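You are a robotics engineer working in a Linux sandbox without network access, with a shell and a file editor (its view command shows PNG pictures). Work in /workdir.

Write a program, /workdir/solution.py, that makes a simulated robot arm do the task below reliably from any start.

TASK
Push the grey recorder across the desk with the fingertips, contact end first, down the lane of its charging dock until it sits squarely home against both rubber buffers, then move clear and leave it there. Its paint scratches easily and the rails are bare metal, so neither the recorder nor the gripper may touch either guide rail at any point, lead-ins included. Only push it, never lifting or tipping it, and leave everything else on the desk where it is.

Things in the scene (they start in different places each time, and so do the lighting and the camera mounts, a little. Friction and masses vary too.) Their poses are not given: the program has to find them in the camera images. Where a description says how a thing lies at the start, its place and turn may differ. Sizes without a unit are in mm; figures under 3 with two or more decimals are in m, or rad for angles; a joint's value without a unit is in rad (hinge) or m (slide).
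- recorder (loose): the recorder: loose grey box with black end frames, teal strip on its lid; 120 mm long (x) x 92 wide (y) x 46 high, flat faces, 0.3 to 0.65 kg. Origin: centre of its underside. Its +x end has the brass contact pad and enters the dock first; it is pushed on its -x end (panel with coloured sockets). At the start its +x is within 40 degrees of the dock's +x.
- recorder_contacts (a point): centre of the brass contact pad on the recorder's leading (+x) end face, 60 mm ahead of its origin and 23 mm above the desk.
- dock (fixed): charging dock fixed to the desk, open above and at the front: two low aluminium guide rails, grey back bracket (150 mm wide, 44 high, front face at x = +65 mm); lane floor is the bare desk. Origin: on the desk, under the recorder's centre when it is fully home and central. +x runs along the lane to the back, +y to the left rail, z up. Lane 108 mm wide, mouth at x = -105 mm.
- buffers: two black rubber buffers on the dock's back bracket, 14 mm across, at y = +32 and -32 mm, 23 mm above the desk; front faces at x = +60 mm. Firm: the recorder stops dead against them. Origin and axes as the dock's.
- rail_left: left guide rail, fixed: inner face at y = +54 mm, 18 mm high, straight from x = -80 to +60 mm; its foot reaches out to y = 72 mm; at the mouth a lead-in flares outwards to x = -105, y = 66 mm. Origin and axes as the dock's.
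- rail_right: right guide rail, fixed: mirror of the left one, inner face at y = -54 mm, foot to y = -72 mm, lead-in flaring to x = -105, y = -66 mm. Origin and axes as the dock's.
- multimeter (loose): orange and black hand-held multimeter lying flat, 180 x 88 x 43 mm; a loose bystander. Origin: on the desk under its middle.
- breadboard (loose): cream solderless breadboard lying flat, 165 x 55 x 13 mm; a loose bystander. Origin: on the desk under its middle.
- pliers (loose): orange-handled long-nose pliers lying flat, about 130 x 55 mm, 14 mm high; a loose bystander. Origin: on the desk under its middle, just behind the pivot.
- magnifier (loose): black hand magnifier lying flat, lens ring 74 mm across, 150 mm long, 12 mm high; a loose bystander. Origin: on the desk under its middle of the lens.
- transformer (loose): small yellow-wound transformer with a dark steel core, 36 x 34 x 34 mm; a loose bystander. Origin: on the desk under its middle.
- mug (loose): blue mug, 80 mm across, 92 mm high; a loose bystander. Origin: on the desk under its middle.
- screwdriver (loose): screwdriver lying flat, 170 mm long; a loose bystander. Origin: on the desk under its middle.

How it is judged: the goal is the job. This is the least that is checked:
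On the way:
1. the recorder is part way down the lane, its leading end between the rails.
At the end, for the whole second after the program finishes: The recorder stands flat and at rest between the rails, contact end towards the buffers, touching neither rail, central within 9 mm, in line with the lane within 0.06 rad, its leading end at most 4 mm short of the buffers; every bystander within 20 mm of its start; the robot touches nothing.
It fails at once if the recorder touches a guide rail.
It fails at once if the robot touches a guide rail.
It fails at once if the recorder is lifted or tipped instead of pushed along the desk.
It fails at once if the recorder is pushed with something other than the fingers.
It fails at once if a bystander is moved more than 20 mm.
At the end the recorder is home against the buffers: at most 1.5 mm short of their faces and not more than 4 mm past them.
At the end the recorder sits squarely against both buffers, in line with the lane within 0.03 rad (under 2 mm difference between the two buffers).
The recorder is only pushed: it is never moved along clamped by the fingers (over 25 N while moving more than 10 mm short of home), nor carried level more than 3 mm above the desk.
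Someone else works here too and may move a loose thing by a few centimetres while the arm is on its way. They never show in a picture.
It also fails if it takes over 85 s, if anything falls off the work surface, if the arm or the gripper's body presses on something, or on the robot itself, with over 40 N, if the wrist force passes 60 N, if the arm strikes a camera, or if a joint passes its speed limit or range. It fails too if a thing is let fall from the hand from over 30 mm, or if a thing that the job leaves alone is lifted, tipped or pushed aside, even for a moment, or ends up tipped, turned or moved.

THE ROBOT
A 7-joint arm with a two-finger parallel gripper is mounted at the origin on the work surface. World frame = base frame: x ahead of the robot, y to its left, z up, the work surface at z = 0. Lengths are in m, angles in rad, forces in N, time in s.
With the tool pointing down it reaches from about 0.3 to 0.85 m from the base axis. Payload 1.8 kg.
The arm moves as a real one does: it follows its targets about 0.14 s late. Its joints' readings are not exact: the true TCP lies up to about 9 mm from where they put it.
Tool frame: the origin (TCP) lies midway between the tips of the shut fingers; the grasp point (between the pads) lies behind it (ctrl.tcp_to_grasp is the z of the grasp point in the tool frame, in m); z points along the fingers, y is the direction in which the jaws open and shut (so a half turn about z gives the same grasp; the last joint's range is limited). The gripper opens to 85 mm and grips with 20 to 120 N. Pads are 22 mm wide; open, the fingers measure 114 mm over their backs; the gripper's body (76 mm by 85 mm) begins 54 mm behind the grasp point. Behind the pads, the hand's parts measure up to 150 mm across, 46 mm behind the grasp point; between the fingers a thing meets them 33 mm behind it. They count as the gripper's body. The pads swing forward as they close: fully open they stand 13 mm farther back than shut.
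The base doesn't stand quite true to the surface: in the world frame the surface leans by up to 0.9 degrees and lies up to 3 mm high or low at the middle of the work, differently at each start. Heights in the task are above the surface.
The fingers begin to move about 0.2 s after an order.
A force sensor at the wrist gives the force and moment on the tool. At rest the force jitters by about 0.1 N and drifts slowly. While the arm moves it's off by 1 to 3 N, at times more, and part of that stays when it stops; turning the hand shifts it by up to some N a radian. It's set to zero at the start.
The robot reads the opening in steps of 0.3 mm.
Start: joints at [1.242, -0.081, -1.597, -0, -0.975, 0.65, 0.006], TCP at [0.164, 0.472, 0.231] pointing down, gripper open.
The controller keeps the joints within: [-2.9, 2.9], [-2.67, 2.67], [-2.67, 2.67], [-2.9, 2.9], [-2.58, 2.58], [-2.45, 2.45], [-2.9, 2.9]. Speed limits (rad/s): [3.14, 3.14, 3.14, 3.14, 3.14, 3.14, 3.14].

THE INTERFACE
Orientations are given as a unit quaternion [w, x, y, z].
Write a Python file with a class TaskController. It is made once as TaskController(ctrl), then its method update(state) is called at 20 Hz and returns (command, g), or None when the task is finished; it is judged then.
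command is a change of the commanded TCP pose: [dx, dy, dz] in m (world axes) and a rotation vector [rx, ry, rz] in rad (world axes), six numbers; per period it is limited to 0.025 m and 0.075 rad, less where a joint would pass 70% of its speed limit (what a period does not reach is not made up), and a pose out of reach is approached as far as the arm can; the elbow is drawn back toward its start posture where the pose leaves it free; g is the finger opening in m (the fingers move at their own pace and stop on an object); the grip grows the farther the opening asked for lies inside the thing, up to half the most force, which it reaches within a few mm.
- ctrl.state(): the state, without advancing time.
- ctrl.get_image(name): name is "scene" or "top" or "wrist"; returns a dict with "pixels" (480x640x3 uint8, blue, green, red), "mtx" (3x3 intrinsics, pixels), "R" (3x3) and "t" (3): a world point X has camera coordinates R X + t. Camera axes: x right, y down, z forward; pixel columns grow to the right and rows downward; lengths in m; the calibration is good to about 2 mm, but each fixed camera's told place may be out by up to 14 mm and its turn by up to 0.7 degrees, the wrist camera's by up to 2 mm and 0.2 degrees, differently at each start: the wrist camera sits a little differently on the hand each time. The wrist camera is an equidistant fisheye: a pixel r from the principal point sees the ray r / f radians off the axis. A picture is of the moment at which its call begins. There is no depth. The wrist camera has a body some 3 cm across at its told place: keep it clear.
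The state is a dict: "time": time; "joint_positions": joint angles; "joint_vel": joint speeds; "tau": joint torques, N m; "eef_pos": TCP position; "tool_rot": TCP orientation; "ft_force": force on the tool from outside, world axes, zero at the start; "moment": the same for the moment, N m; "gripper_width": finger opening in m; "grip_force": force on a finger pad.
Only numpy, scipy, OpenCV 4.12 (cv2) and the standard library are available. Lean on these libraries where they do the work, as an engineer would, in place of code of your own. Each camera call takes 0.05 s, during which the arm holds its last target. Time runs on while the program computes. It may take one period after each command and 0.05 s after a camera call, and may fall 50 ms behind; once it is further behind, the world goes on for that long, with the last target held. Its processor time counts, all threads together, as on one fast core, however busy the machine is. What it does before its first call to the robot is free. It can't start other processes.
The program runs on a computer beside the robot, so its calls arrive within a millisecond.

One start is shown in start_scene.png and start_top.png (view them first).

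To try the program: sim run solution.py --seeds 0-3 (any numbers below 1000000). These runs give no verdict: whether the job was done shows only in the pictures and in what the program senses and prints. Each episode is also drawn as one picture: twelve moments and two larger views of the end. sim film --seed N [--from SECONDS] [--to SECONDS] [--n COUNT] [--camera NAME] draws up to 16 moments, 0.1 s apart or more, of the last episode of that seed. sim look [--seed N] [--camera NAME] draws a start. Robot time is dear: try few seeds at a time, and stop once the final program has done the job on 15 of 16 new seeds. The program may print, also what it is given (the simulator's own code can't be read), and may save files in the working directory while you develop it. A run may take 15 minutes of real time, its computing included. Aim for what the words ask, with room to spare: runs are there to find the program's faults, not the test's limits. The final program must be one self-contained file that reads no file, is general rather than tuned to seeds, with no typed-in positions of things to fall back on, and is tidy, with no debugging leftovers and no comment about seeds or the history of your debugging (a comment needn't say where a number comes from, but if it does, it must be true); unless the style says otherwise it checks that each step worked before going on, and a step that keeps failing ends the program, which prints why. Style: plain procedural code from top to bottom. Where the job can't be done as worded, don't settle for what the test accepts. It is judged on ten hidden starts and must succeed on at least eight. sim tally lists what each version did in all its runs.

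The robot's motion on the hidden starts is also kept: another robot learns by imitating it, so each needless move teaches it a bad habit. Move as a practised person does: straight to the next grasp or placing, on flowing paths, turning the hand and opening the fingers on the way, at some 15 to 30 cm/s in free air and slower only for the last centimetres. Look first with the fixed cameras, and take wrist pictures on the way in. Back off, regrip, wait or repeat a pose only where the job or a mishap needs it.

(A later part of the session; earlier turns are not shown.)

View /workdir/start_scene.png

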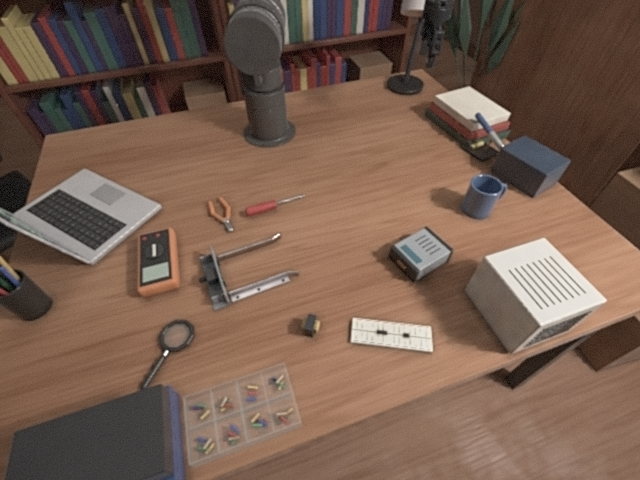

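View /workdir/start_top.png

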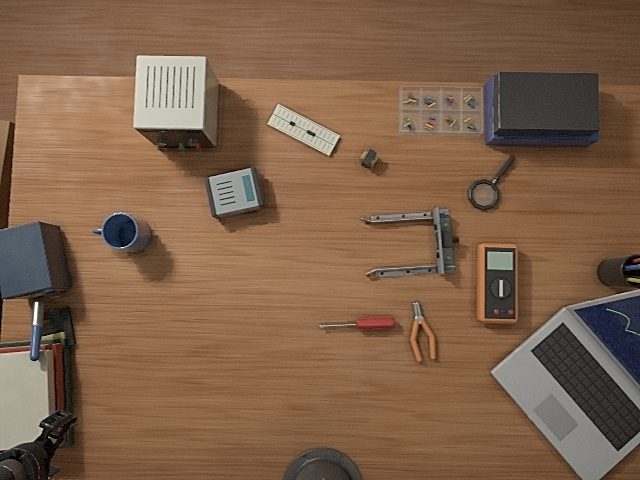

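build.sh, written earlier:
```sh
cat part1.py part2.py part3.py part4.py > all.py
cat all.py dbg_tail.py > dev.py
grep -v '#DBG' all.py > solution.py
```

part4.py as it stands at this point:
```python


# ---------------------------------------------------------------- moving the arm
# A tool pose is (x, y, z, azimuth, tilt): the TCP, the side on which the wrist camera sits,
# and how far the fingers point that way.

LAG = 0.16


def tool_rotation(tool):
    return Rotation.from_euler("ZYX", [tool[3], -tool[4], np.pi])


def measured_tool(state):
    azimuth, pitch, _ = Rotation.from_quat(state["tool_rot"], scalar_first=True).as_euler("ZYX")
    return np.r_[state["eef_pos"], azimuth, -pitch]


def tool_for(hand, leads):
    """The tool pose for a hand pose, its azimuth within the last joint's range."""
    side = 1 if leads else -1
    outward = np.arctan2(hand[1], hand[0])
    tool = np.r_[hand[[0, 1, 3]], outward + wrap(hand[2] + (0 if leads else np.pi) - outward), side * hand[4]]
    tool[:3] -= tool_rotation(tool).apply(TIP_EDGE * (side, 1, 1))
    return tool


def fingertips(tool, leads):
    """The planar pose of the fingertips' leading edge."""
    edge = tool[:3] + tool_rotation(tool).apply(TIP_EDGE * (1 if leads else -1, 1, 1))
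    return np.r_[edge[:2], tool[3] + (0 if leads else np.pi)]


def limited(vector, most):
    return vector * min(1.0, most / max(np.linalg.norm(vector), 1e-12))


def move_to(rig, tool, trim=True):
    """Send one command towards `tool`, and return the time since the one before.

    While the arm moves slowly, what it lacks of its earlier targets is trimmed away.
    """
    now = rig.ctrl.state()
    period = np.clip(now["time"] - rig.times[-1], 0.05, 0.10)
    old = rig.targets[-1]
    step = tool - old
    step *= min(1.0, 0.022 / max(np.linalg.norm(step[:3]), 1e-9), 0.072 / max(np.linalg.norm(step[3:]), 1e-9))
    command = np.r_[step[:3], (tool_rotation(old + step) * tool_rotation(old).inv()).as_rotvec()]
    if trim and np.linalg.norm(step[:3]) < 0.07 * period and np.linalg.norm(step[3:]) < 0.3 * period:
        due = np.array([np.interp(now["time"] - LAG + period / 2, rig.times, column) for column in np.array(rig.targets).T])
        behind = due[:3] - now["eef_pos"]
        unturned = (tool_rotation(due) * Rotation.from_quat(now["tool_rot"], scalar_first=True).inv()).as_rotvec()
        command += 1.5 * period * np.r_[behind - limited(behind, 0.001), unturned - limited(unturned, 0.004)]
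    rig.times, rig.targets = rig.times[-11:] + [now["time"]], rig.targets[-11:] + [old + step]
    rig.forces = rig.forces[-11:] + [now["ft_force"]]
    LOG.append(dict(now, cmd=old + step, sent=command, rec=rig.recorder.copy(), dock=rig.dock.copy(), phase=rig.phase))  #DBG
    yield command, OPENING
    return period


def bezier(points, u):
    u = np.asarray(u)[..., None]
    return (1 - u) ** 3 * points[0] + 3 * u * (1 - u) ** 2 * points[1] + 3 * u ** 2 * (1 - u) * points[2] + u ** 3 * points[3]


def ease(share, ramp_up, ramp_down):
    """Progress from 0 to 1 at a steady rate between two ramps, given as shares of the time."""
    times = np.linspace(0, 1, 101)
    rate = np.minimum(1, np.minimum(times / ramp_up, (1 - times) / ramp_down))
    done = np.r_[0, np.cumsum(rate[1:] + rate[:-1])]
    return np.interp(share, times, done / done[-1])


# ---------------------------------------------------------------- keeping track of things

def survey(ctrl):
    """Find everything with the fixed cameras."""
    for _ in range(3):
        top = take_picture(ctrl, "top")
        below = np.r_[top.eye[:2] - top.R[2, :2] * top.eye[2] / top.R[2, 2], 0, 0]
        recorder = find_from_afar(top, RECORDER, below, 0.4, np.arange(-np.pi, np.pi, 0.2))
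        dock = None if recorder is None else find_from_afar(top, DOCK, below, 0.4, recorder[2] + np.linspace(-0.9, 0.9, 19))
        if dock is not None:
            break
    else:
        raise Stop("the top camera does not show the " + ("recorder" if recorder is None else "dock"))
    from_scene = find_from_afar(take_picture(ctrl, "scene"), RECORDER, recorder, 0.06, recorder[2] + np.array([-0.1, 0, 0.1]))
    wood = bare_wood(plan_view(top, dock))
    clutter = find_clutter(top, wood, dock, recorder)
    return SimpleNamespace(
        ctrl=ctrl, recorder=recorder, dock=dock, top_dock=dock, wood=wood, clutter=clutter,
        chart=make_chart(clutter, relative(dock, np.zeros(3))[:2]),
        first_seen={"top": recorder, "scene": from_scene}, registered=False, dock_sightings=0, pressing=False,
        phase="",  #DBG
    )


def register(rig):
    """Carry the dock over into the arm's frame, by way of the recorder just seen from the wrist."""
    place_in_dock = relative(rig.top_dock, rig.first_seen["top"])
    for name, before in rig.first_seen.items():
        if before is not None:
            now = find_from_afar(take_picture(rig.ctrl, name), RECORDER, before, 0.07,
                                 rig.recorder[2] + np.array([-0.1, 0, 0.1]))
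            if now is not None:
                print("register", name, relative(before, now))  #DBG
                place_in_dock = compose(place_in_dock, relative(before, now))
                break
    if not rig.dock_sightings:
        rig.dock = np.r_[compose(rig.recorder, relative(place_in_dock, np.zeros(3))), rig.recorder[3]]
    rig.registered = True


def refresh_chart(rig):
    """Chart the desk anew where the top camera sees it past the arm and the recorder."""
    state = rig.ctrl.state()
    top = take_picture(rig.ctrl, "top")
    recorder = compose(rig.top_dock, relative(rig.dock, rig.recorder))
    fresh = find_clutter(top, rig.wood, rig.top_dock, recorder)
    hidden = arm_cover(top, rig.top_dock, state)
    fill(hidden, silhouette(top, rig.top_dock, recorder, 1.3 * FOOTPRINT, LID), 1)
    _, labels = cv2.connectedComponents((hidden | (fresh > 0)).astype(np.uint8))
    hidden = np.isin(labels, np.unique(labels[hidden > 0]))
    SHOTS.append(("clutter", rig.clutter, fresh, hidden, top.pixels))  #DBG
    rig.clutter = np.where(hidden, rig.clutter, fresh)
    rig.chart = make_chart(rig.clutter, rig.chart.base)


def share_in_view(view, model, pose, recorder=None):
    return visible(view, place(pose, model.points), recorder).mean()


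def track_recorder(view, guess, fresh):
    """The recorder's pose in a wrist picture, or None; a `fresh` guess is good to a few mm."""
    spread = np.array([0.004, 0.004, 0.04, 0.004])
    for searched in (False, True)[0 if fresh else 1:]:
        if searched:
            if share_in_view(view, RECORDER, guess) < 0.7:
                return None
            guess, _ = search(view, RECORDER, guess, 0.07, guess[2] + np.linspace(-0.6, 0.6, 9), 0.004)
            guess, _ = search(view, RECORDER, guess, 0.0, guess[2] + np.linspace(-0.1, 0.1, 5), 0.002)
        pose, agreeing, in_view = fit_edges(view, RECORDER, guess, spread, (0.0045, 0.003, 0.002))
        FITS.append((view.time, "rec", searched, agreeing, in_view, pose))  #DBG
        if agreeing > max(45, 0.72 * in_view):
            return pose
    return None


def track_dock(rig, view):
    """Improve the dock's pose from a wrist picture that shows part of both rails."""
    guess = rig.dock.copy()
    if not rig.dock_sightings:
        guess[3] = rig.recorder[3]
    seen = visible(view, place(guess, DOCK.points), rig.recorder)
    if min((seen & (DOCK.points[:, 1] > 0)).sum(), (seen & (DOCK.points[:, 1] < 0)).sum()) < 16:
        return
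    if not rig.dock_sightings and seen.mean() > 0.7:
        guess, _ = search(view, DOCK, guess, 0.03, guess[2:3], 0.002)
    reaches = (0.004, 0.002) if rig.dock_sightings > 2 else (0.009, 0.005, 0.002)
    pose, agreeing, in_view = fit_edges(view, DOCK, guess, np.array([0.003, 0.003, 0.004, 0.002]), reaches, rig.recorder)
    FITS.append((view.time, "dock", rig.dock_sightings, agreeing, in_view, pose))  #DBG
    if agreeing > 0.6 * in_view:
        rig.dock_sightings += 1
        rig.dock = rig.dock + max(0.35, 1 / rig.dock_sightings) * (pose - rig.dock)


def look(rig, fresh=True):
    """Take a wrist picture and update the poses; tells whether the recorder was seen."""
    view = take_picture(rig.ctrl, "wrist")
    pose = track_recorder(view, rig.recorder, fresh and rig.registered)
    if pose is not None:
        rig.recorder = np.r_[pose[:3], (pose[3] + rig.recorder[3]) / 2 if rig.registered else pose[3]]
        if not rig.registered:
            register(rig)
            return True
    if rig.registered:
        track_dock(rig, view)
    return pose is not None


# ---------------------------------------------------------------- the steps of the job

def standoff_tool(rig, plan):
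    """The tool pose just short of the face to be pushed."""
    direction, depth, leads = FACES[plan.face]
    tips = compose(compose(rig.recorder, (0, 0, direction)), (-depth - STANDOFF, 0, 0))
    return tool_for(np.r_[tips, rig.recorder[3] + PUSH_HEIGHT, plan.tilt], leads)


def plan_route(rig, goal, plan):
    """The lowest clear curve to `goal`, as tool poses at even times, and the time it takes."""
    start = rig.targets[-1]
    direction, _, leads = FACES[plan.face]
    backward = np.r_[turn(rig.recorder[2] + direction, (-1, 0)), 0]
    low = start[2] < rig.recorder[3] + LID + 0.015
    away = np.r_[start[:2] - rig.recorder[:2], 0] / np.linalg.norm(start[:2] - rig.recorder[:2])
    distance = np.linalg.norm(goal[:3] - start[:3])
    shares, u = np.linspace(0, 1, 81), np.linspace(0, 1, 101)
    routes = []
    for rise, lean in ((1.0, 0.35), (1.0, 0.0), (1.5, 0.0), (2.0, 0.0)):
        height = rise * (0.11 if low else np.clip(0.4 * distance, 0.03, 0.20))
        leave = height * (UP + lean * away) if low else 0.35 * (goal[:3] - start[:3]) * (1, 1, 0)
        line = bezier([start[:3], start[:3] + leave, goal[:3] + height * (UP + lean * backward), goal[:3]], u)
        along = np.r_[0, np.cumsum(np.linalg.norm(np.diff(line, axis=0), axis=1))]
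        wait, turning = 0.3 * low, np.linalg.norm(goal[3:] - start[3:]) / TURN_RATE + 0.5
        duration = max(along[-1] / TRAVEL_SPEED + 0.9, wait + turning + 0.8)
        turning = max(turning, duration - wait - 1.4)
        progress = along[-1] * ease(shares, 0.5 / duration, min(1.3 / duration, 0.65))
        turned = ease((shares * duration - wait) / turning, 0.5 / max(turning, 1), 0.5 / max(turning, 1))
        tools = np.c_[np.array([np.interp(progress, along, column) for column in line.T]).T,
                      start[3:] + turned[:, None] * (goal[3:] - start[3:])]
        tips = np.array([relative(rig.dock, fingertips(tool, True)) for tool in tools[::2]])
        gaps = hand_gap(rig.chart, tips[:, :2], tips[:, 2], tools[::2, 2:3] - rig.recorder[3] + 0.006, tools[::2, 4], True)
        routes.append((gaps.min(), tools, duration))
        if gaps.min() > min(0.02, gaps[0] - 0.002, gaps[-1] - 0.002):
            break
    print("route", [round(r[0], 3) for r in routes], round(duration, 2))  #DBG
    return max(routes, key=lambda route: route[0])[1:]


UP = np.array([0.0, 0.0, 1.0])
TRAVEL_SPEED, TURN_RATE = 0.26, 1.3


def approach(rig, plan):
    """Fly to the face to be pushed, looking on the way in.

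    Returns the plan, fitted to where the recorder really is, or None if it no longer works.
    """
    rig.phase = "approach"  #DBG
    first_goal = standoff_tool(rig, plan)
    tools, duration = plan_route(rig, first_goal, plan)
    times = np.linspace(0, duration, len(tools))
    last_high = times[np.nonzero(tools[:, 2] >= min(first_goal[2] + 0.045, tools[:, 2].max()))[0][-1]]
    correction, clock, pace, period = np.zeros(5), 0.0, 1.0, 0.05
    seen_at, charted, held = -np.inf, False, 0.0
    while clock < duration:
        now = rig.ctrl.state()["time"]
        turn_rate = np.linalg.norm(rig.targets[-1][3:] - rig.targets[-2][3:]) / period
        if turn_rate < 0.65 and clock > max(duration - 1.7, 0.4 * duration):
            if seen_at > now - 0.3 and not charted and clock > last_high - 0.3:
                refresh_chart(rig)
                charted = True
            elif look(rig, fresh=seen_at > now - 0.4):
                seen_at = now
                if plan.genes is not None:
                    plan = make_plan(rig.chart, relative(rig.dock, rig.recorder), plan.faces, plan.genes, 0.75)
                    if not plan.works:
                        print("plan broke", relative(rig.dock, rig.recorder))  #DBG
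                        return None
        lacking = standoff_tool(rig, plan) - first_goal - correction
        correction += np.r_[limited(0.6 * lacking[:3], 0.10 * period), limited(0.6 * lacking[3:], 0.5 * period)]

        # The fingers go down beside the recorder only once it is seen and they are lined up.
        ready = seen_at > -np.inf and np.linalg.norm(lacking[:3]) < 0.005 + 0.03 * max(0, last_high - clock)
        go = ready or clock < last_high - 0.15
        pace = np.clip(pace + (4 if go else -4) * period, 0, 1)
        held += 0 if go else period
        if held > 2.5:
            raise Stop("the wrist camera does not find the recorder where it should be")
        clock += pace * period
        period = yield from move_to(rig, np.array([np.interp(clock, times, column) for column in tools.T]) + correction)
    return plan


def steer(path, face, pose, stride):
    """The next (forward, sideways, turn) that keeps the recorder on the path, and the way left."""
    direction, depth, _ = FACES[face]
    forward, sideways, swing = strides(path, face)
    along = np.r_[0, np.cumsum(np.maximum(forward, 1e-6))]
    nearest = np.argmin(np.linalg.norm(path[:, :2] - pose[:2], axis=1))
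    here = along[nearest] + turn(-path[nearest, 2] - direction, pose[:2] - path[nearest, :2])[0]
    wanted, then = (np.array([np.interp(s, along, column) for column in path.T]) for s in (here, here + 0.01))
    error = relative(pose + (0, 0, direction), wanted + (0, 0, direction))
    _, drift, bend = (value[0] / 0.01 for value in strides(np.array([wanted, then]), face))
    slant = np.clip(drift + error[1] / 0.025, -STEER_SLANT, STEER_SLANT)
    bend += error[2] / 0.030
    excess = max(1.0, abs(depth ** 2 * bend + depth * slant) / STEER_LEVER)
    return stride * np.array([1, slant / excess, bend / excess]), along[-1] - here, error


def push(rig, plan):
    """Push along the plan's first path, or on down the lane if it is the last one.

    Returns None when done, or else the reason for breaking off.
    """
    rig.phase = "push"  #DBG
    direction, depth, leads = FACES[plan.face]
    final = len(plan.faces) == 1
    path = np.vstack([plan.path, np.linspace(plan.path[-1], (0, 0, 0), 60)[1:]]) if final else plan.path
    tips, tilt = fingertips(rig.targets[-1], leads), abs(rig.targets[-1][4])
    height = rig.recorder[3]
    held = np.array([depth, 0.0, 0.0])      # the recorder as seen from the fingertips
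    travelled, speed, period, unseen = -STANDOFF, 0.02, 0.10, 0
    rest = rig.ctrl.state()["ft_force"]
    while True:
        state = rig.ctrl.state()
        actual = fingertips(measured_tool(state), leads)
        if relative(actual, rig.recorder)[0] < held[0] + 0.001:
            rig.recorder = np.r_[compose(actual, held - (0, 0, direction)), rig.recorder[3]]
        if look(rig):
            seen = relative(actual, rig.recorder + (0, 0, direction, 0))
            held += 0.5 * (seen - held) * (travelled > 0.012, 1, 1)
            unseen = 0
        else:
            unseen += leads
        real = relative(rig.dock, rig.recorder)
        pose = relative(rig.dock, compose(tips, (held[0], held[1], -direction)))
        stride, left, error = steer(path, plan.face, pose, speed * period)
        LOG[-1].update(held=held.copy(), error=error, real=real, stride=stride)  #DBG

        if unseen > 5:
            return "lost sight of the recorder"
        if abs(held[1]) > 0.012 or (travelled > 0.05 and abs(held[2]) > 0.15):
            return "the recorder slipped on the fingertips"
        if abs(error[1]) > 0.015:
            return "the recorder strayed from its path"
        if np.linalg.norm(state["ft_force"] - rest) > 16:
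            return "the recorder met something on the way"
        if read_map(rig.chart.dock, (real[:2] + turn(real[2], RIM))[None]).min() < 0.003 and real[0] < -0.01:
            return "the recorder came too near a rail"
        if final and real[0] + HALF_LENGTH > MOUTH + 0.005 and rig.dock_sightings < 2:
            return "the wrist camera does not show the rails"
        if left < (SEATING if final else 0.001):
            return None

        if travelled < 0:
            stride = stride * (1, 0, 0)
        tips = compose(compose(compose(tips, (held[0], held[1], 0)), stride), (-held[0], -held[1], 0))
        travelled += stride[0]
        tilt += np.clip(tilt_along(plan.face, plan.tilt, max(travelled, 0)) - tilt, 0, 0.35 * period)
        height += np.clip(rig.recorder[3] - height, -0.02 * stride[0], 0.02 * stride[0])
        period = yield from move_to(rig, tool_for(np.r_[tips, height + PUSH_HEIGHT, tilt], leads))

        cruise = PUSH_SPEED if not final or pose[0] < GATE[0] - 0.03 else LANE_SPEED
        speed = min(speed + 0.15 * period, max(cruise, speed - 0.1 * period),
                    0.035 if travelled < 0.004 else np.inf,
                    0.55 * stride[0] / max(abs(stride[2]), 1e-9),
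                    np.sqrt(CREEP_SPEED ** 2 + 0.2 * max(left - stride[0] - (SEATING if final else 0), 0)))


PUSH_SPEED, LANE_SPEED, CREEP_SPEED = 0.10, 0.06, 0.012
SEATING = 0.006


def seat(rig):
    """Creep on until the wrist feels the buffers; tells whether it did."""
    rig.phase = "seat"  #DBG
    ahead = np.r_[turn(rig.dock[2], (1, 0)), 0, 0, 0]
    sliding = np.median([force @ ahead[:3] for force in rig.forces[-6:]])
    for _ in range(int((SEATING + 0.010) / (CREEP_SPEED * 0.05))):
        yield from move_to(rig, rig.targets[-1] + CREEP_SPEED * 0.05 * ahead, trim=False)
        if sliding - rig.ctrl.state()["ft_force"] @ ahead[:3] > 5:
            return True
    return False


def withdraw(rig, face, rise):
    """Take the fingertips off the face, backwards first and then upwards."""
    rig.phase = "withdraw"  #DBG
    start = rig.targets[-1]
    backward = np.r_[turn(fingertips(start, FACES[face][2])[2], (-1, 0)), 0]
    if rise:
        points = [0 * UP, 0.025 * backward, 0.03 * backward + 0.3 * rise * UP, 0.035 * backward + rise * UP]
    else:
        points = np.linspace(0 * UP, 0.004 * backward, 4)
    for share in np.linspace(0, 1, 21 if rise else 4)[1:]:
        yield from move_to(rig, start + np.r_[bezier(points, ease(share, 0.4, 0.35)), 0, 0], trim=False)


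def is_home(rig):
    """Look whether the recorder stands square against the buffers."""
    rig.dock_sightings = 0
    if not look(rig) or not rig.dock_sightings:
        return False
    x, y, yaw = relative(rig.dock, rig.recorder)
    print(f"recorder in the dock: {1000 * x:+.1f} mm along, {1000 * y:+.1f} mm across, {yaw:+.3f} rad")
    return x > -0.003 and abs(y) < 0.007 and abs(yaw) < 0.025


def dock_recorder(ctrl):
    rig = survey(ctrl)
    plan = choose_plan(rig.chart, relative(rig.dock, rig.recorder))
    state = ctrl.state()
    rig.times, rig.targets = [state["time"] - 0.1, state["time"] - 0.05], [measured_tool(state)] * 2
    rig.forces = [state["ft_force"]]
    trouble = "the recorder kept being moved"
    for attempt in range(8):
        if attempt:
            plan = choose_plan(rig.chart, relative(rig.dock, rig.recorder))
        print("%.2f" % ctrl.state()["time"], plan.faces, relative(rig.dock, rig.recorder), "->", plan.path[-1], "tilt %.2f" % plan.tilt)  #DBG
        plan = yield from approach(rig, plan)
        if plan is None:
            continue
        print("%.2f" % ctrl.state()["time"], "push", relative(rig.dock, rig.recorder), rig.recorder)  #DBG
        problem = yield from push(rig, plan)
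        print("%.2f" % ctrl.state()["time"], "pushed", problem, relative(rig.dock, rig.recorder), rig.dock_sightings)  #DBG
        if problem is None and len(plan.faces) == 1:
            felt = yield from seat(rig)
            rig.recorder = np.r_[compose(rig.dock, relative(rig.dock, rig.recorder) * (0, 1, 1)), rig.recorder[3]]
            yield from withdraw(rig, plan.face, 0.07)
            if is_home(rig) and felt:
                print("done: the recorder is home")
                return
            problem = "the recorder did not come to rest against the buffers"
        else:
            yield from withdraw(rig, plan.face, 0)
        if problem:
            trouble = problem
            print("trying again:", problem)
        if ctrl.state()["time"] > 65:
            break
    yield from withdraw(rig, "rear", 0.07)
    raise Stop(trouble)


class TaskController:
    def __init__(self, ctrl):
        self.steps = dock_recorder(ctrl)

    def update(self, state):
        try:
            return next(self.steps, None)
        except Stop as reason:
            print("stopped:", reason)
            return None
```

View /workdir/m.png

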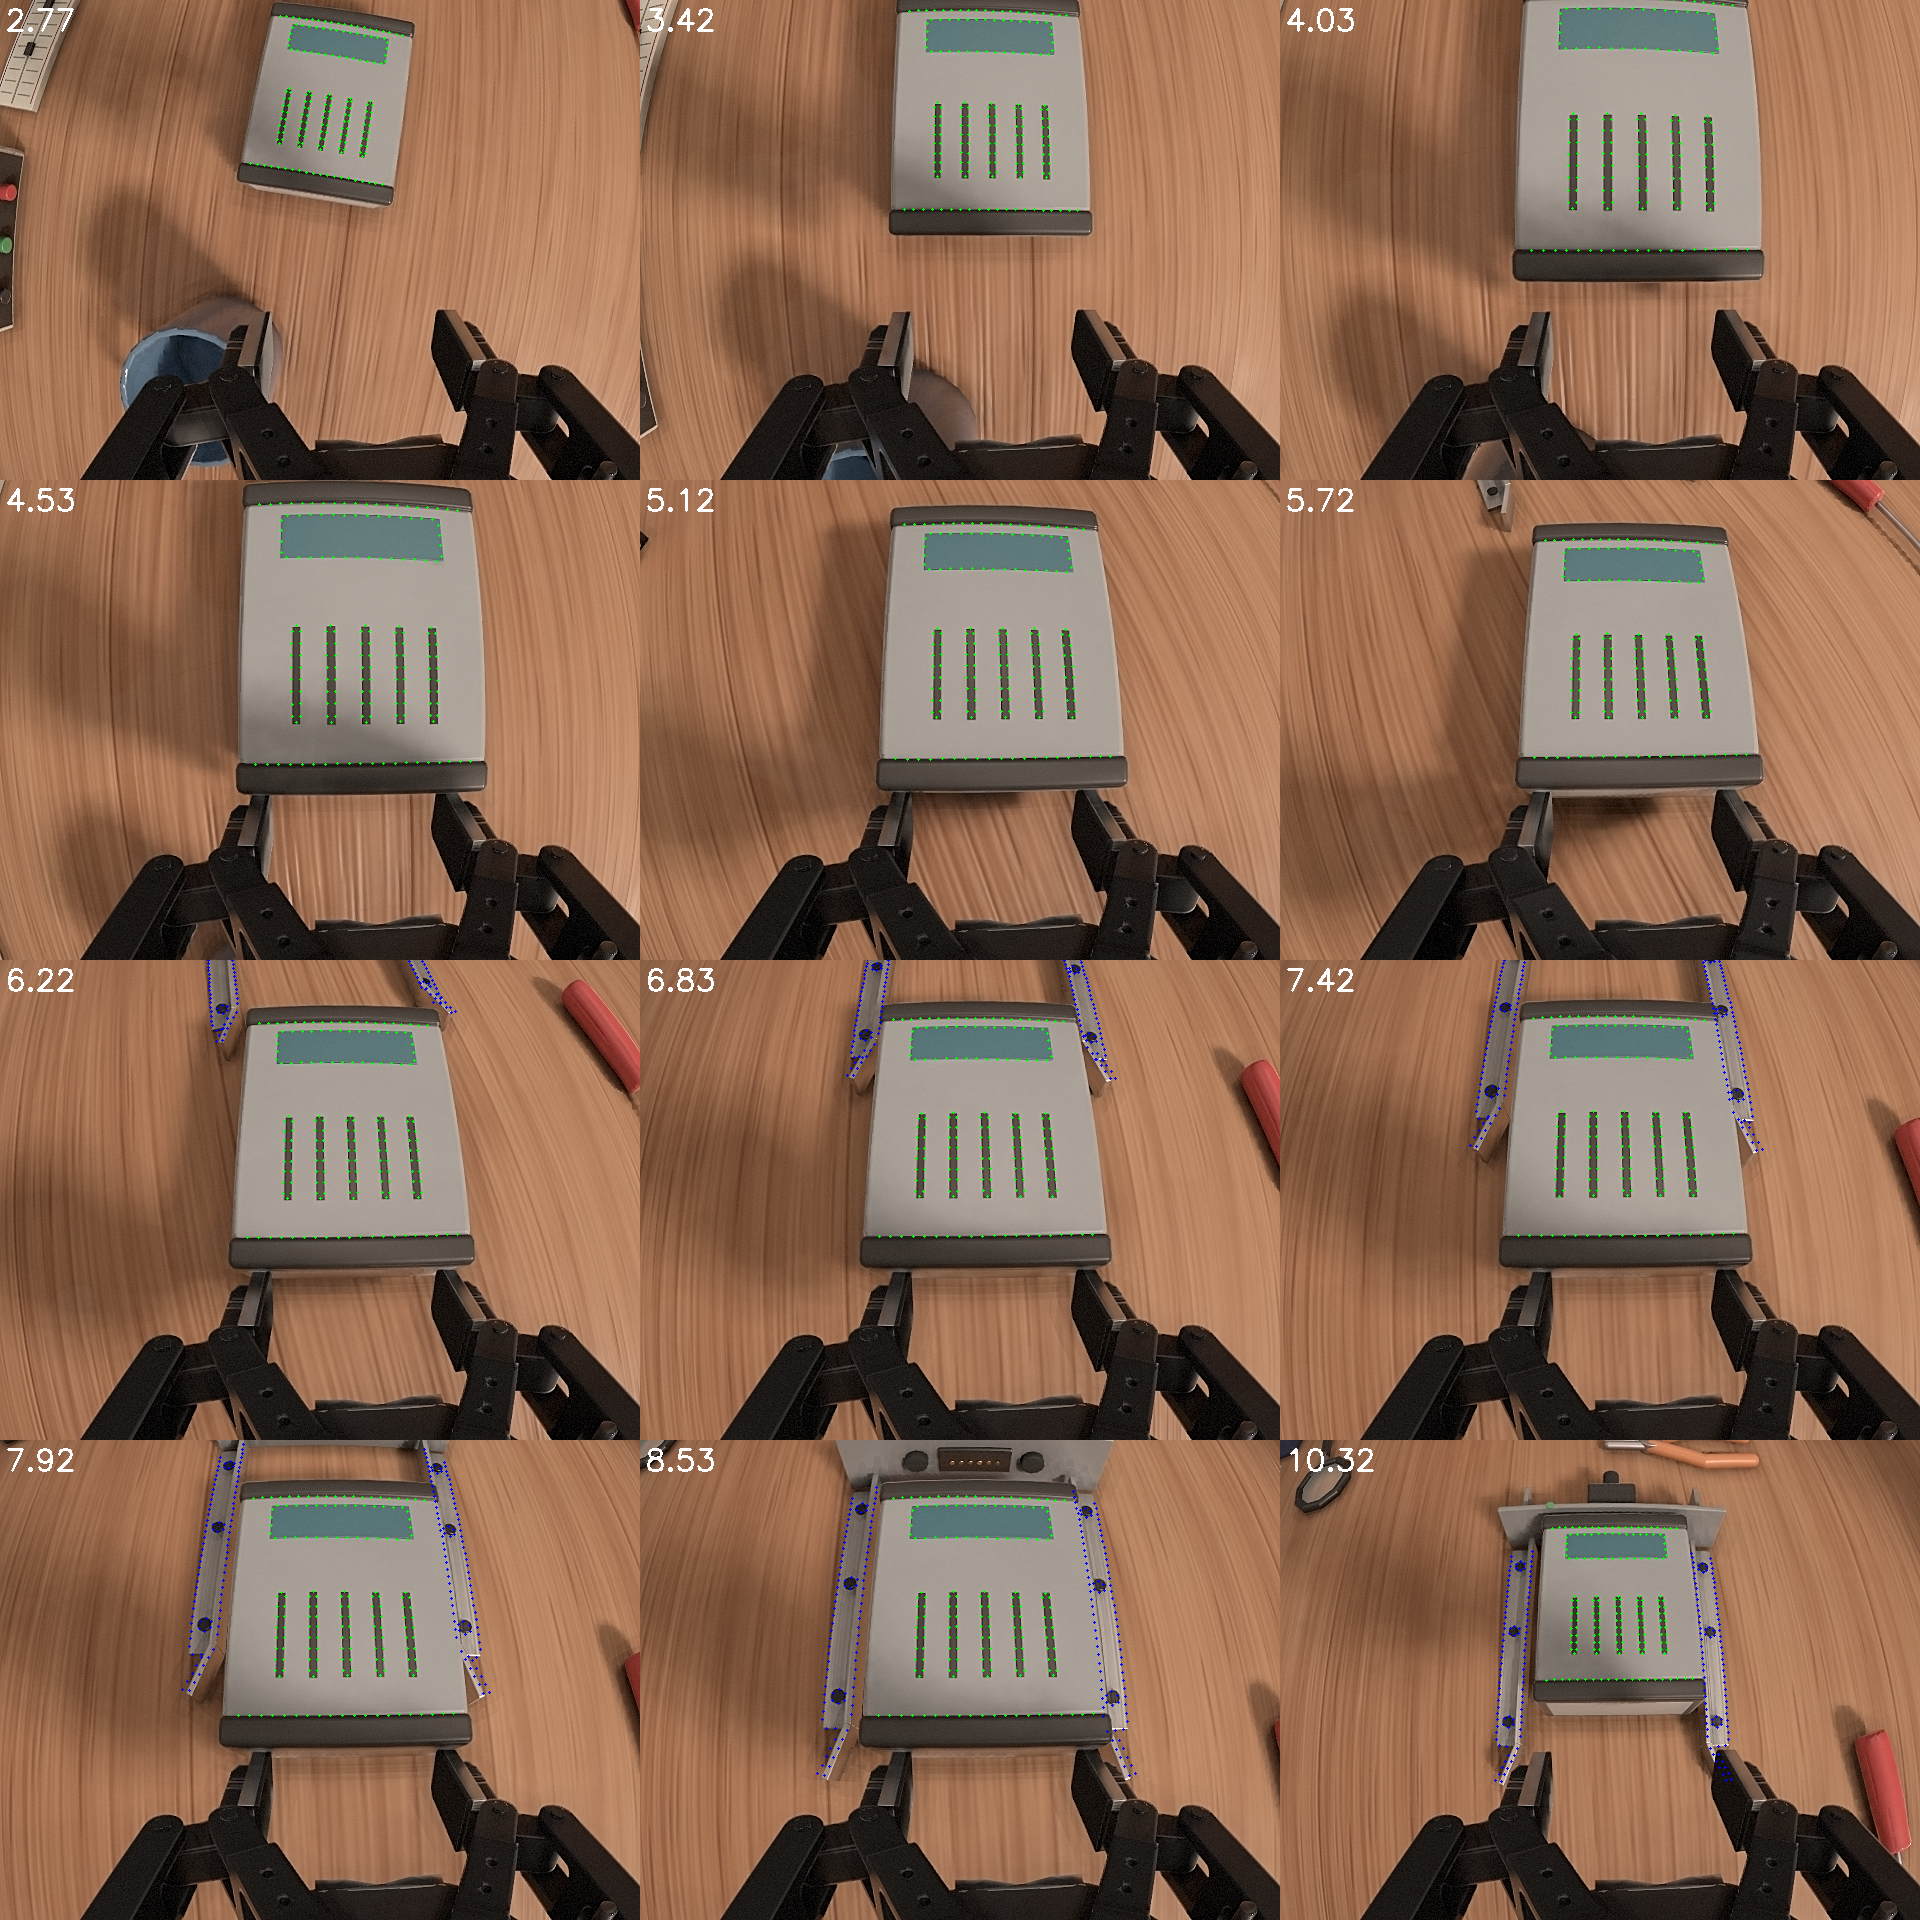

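```bash
cd /workdir; python3 - <<'E'
s=open('part4.py').read()
s=s.replace("LAG = 0.16\n","LAG = 0.19      # from a command being sent to the arm being there\nSTART_TCP = (0.164, 0.472, 0.231)       # the first target; the arm still sags below it at first\n")
s=s.replace('now["time"] - LAG + period / 2','now["time"] - LAG')
s=s.replace("[measured_tool(state)] * 2","[np.r_[START_TCP, measured_tool(state)[3], 0]] * 2")
s=s.replace("(held[0], held[1], -direction)))","(held[0], held[1], np.clip(held[2], -0.02, 0.02) - direction)))")
s=s.replace('''            yield from withdraw(rig, plan.face, 0.07)
            if is_home''','''            for k in range(3):  #DBG TMP
                yield from move_to(rig, rig.targets[-1], trim=False)  #DBG TMP
                look(rig); print("pressed", relative(rig.dock, rig.recorder), rig.recorder, ctrl.state()["ft_force"], ctrl.state()["eef_pos"])  #DBG TMP
            yield from withdraw(rig, plan.face, 0)  #DBG TMP
            for k in range(4):  #DBG TMP
                yield from move_to(rig, rig.targets[-1], trim=False)  #DBG TMP
                look(rig); print("eased", relative(rig.dock, rig.recorder), rig.recorder, ctrl.state()["ft_force"], ctrl.state()["eef_pos"])  #DBG TMP
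            yield from withdraw(rig, plan.face, 0.07)
            if is_home''')
open('part4.py','w').write(s)
E
sh build.sh; sim run dev.py --seeds 32; sim run dev.py --seeds 19
```

```text
seed 32: stopped at 16.16 s: the program stopped with an error, or used up its computing time (16.16 s, 0.36 s of it while the program computed)
  peaks (forces smoothed over 0.04 s; joint_speed as a share of its limit): {'wrist_N': 14.27, 'joint_speed': 0.65}
  printed:
    Traceback (most recent call last):
      File "/workdir/dev.py", line 989, in update
        pickle.dump((LOG, FITS, SHOTS), open(f, 'wb'))
        ~~~~~~~~~~~^^^^^^^^^^^^^^^^^^^^^^^^^^^^^^^^^^^
    OSError: [Errno 27] File too large
    afar 0.84 118 166
    afar 0.95 160 192
    afar 0.78 106 166
    0.46 ('left', 'rear') [-0.2027  0.1668  0.3037] -> [-0.1769 -0.0005  0.009 ] tilt 0.08
    route [np.float64(0.033)] 3.85
    afar 0.84 119 166
    register top [-0.0002  0.0001  0.008 ]
    4.46 push [-0.2034  0.1691  0.3134] [ 0.6635  0.087  -1.3462 -0.0018]
    7.01 pushed None [-0.1769  0.004   0.0325] 0
    7.16 ('rear',) [-0.1769  0.004   0.0325] -> [-0.16  0.    0.  ] tilt 0.60
    route [np.float64(0.03)] 2.91
    10.21 push [-0.1756 -0.0009  0.0395] [ 0.4946  0.0742  4.6508 -0.0024]
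    13.76 pushed None [-0.0066 -0.0001 -0.0014] 44
    pressed [-0.0011 -0.      0.0012] [ 0.4781 -0.102  -1.6642 -0.0024] [-2.1815 13.7892  5.4259] [ 0.4849 -0.0398  0.0166]
    pressed [-0.0011 -0.      0.0008] [ 0.4781 -0.1019 -1.6643 -0.0023] [-2.297  14.6164  5.8315] [ 0.4849 -0.0398  0.0166]
    pressed [-0.0011 -0.      0.0005] [ 0.4781 -0.1019 -1.6645 -0.0023] [-2.1833 14.7402  5.8463] [ 0.4849 -0.0398  0.0166]
    eased [-0.001  -0.      0.0002] [ 0.4781 -0.1019 -1.6648 -0.0023] [-1.9632 14.2736  5.2223] [ 0.4849 -0.0398  0.0166]
    eased [-0.001  -0.      0.0003] [ 0.4781 -0.1019 -1.6646 -0.0023] [-1.9684 13.2632  5.136 ] [ 0.4849 -0.0398  0.0166]
    eased [-0.001  -0.      0.0003] [ 0.4781 -0.1019 -1.6646 -0.0023] [-1.7997 13.2099  5.1207] [ 0.4849 -0.0398  0.0166]
    eased [-0.001  -0.      0.0002] [ 0.4781 -0.1019 -1.6646 -0.0022] [-1.7135 13.1738  5.0494] [ 0.4849 -0.0398  0.0166]
    recorder in the dock: +27.7 mm along, -0.1 mm across, -0.001 rad
    done: the recorder is home
    data/run_2154386.pkl
seed 32 drawn, picture: /workdir/pics/film_4_32.png
1 run
seed 19: stopped at 15.72 s: the program stopped with an error, or used up its computing time (15.72 s, 0.32 s of it while the program computed)
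  peaks (forces smoothed over 0.04 s; joint_speed as a share of its limit): {'wrist_N': 11.55, 'joint_speed': 0.58}
  printed:
    Traceback (most recent call last):
      File "/workdir/dev.py", line 989, in update
        pickle.dump((LOG, FITS, SHOTS), open(f, 'wb'))
        ~~~~~~~~~~~^^^^^^^^^^^^^^^^^^^^^^^^^^^^^^^^^^^
    OSError: [Errno 27] File too large
    afar 0.81 106 166
    afar 0.94 142 192
    afar 0.74 66 166
    0.42 ('right', 'rear') [-0.2382 -0.2206  0.0806] -> [-0.1991 -0.0011 -0.0061] tilt 0.08
    route [np.float64(0.044)] 2.65
    afar 0.8 128 166
    register top [ 0.0007  0.0001 -0.0012]
    3.22 push [-0.2432 -0.2215  0.0947] [ 0.4353  0.1613 -1.7152 -0.0069]
    6.27 pushed None [-0.2085 -0.0044 -0.0062] 0
    6.42 ('rear',) [-0.2085 -0.0044 -0.0062] -> [-0.16  0.    0.  ] tilt 0.60
    route [np.float64(0.019)] 2.88
    9.42 push [-0.1999 -0.0015 -0.0041] [ 0.644   0.0736 -1.8109 -0.005 ]
    13.27 pushed None [-0.0077  0.     -0.0041] 38
    pressed [-0.0009  0.0003 -0.0005] [ 0.6001 -0.1208 -1.7961 -0.0064] [-1.2269  9.2696  4.5367] [ 0.6161 -0.0603  0.0131]
    pressed [-0.0009  0.0003 -0.0014] [ 0.6001 -0.1207 -1.7968 -0.0063] [-1.4777  9.7224  4.753 ] [ 0.6161 -0.0603  0.0131]
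    pressed [-0.0009  0.0003 -0.0011] [ 0.6001 -0.1207 -1.7965 -0.0063] [-1.2193  9.6806  4.9639] [ 0.6161 -0.0603  0.0131]
    eased [-0.0008  0.0003 -0.001 ] [ 0.6001 -0.1207 -1.7963 -0.0063] [-1.0547  9.8782  4.9264] [ 0.6161 -0.0603  0.0131]
    eased [-0.0008  0.0003 -0.0011] [ 0.6001 -0.1207 -1.7964 -0.0063] [-0.9233 10.0556  4.841 ] [ 0.6161 -0.0603  0.0131]
    eased [-0.0008  0.0003 -0.0011] [ 0.6001 -0.1207 -1.7963 -0.0063] [-0.825   9.8537  4.759 ] [ 0.6161 -0.0603  0.0131]
    eased [-0.0008  0.0003 -0.0011] [ 0.6001 -0.1207 -1.7963 -0.0063] [-0.7592  9.7801  4.7148] [ 0.6161 -0.0603  0.0131]
    recorder in the dock: +30.6 mm along, +0.4 mm across, +0.001 rad
    done: the recorder is home
    data/run_2155650.pkl
seed 19 drawn, picture: /workdir/pics/film_5_19.png
1 run
```

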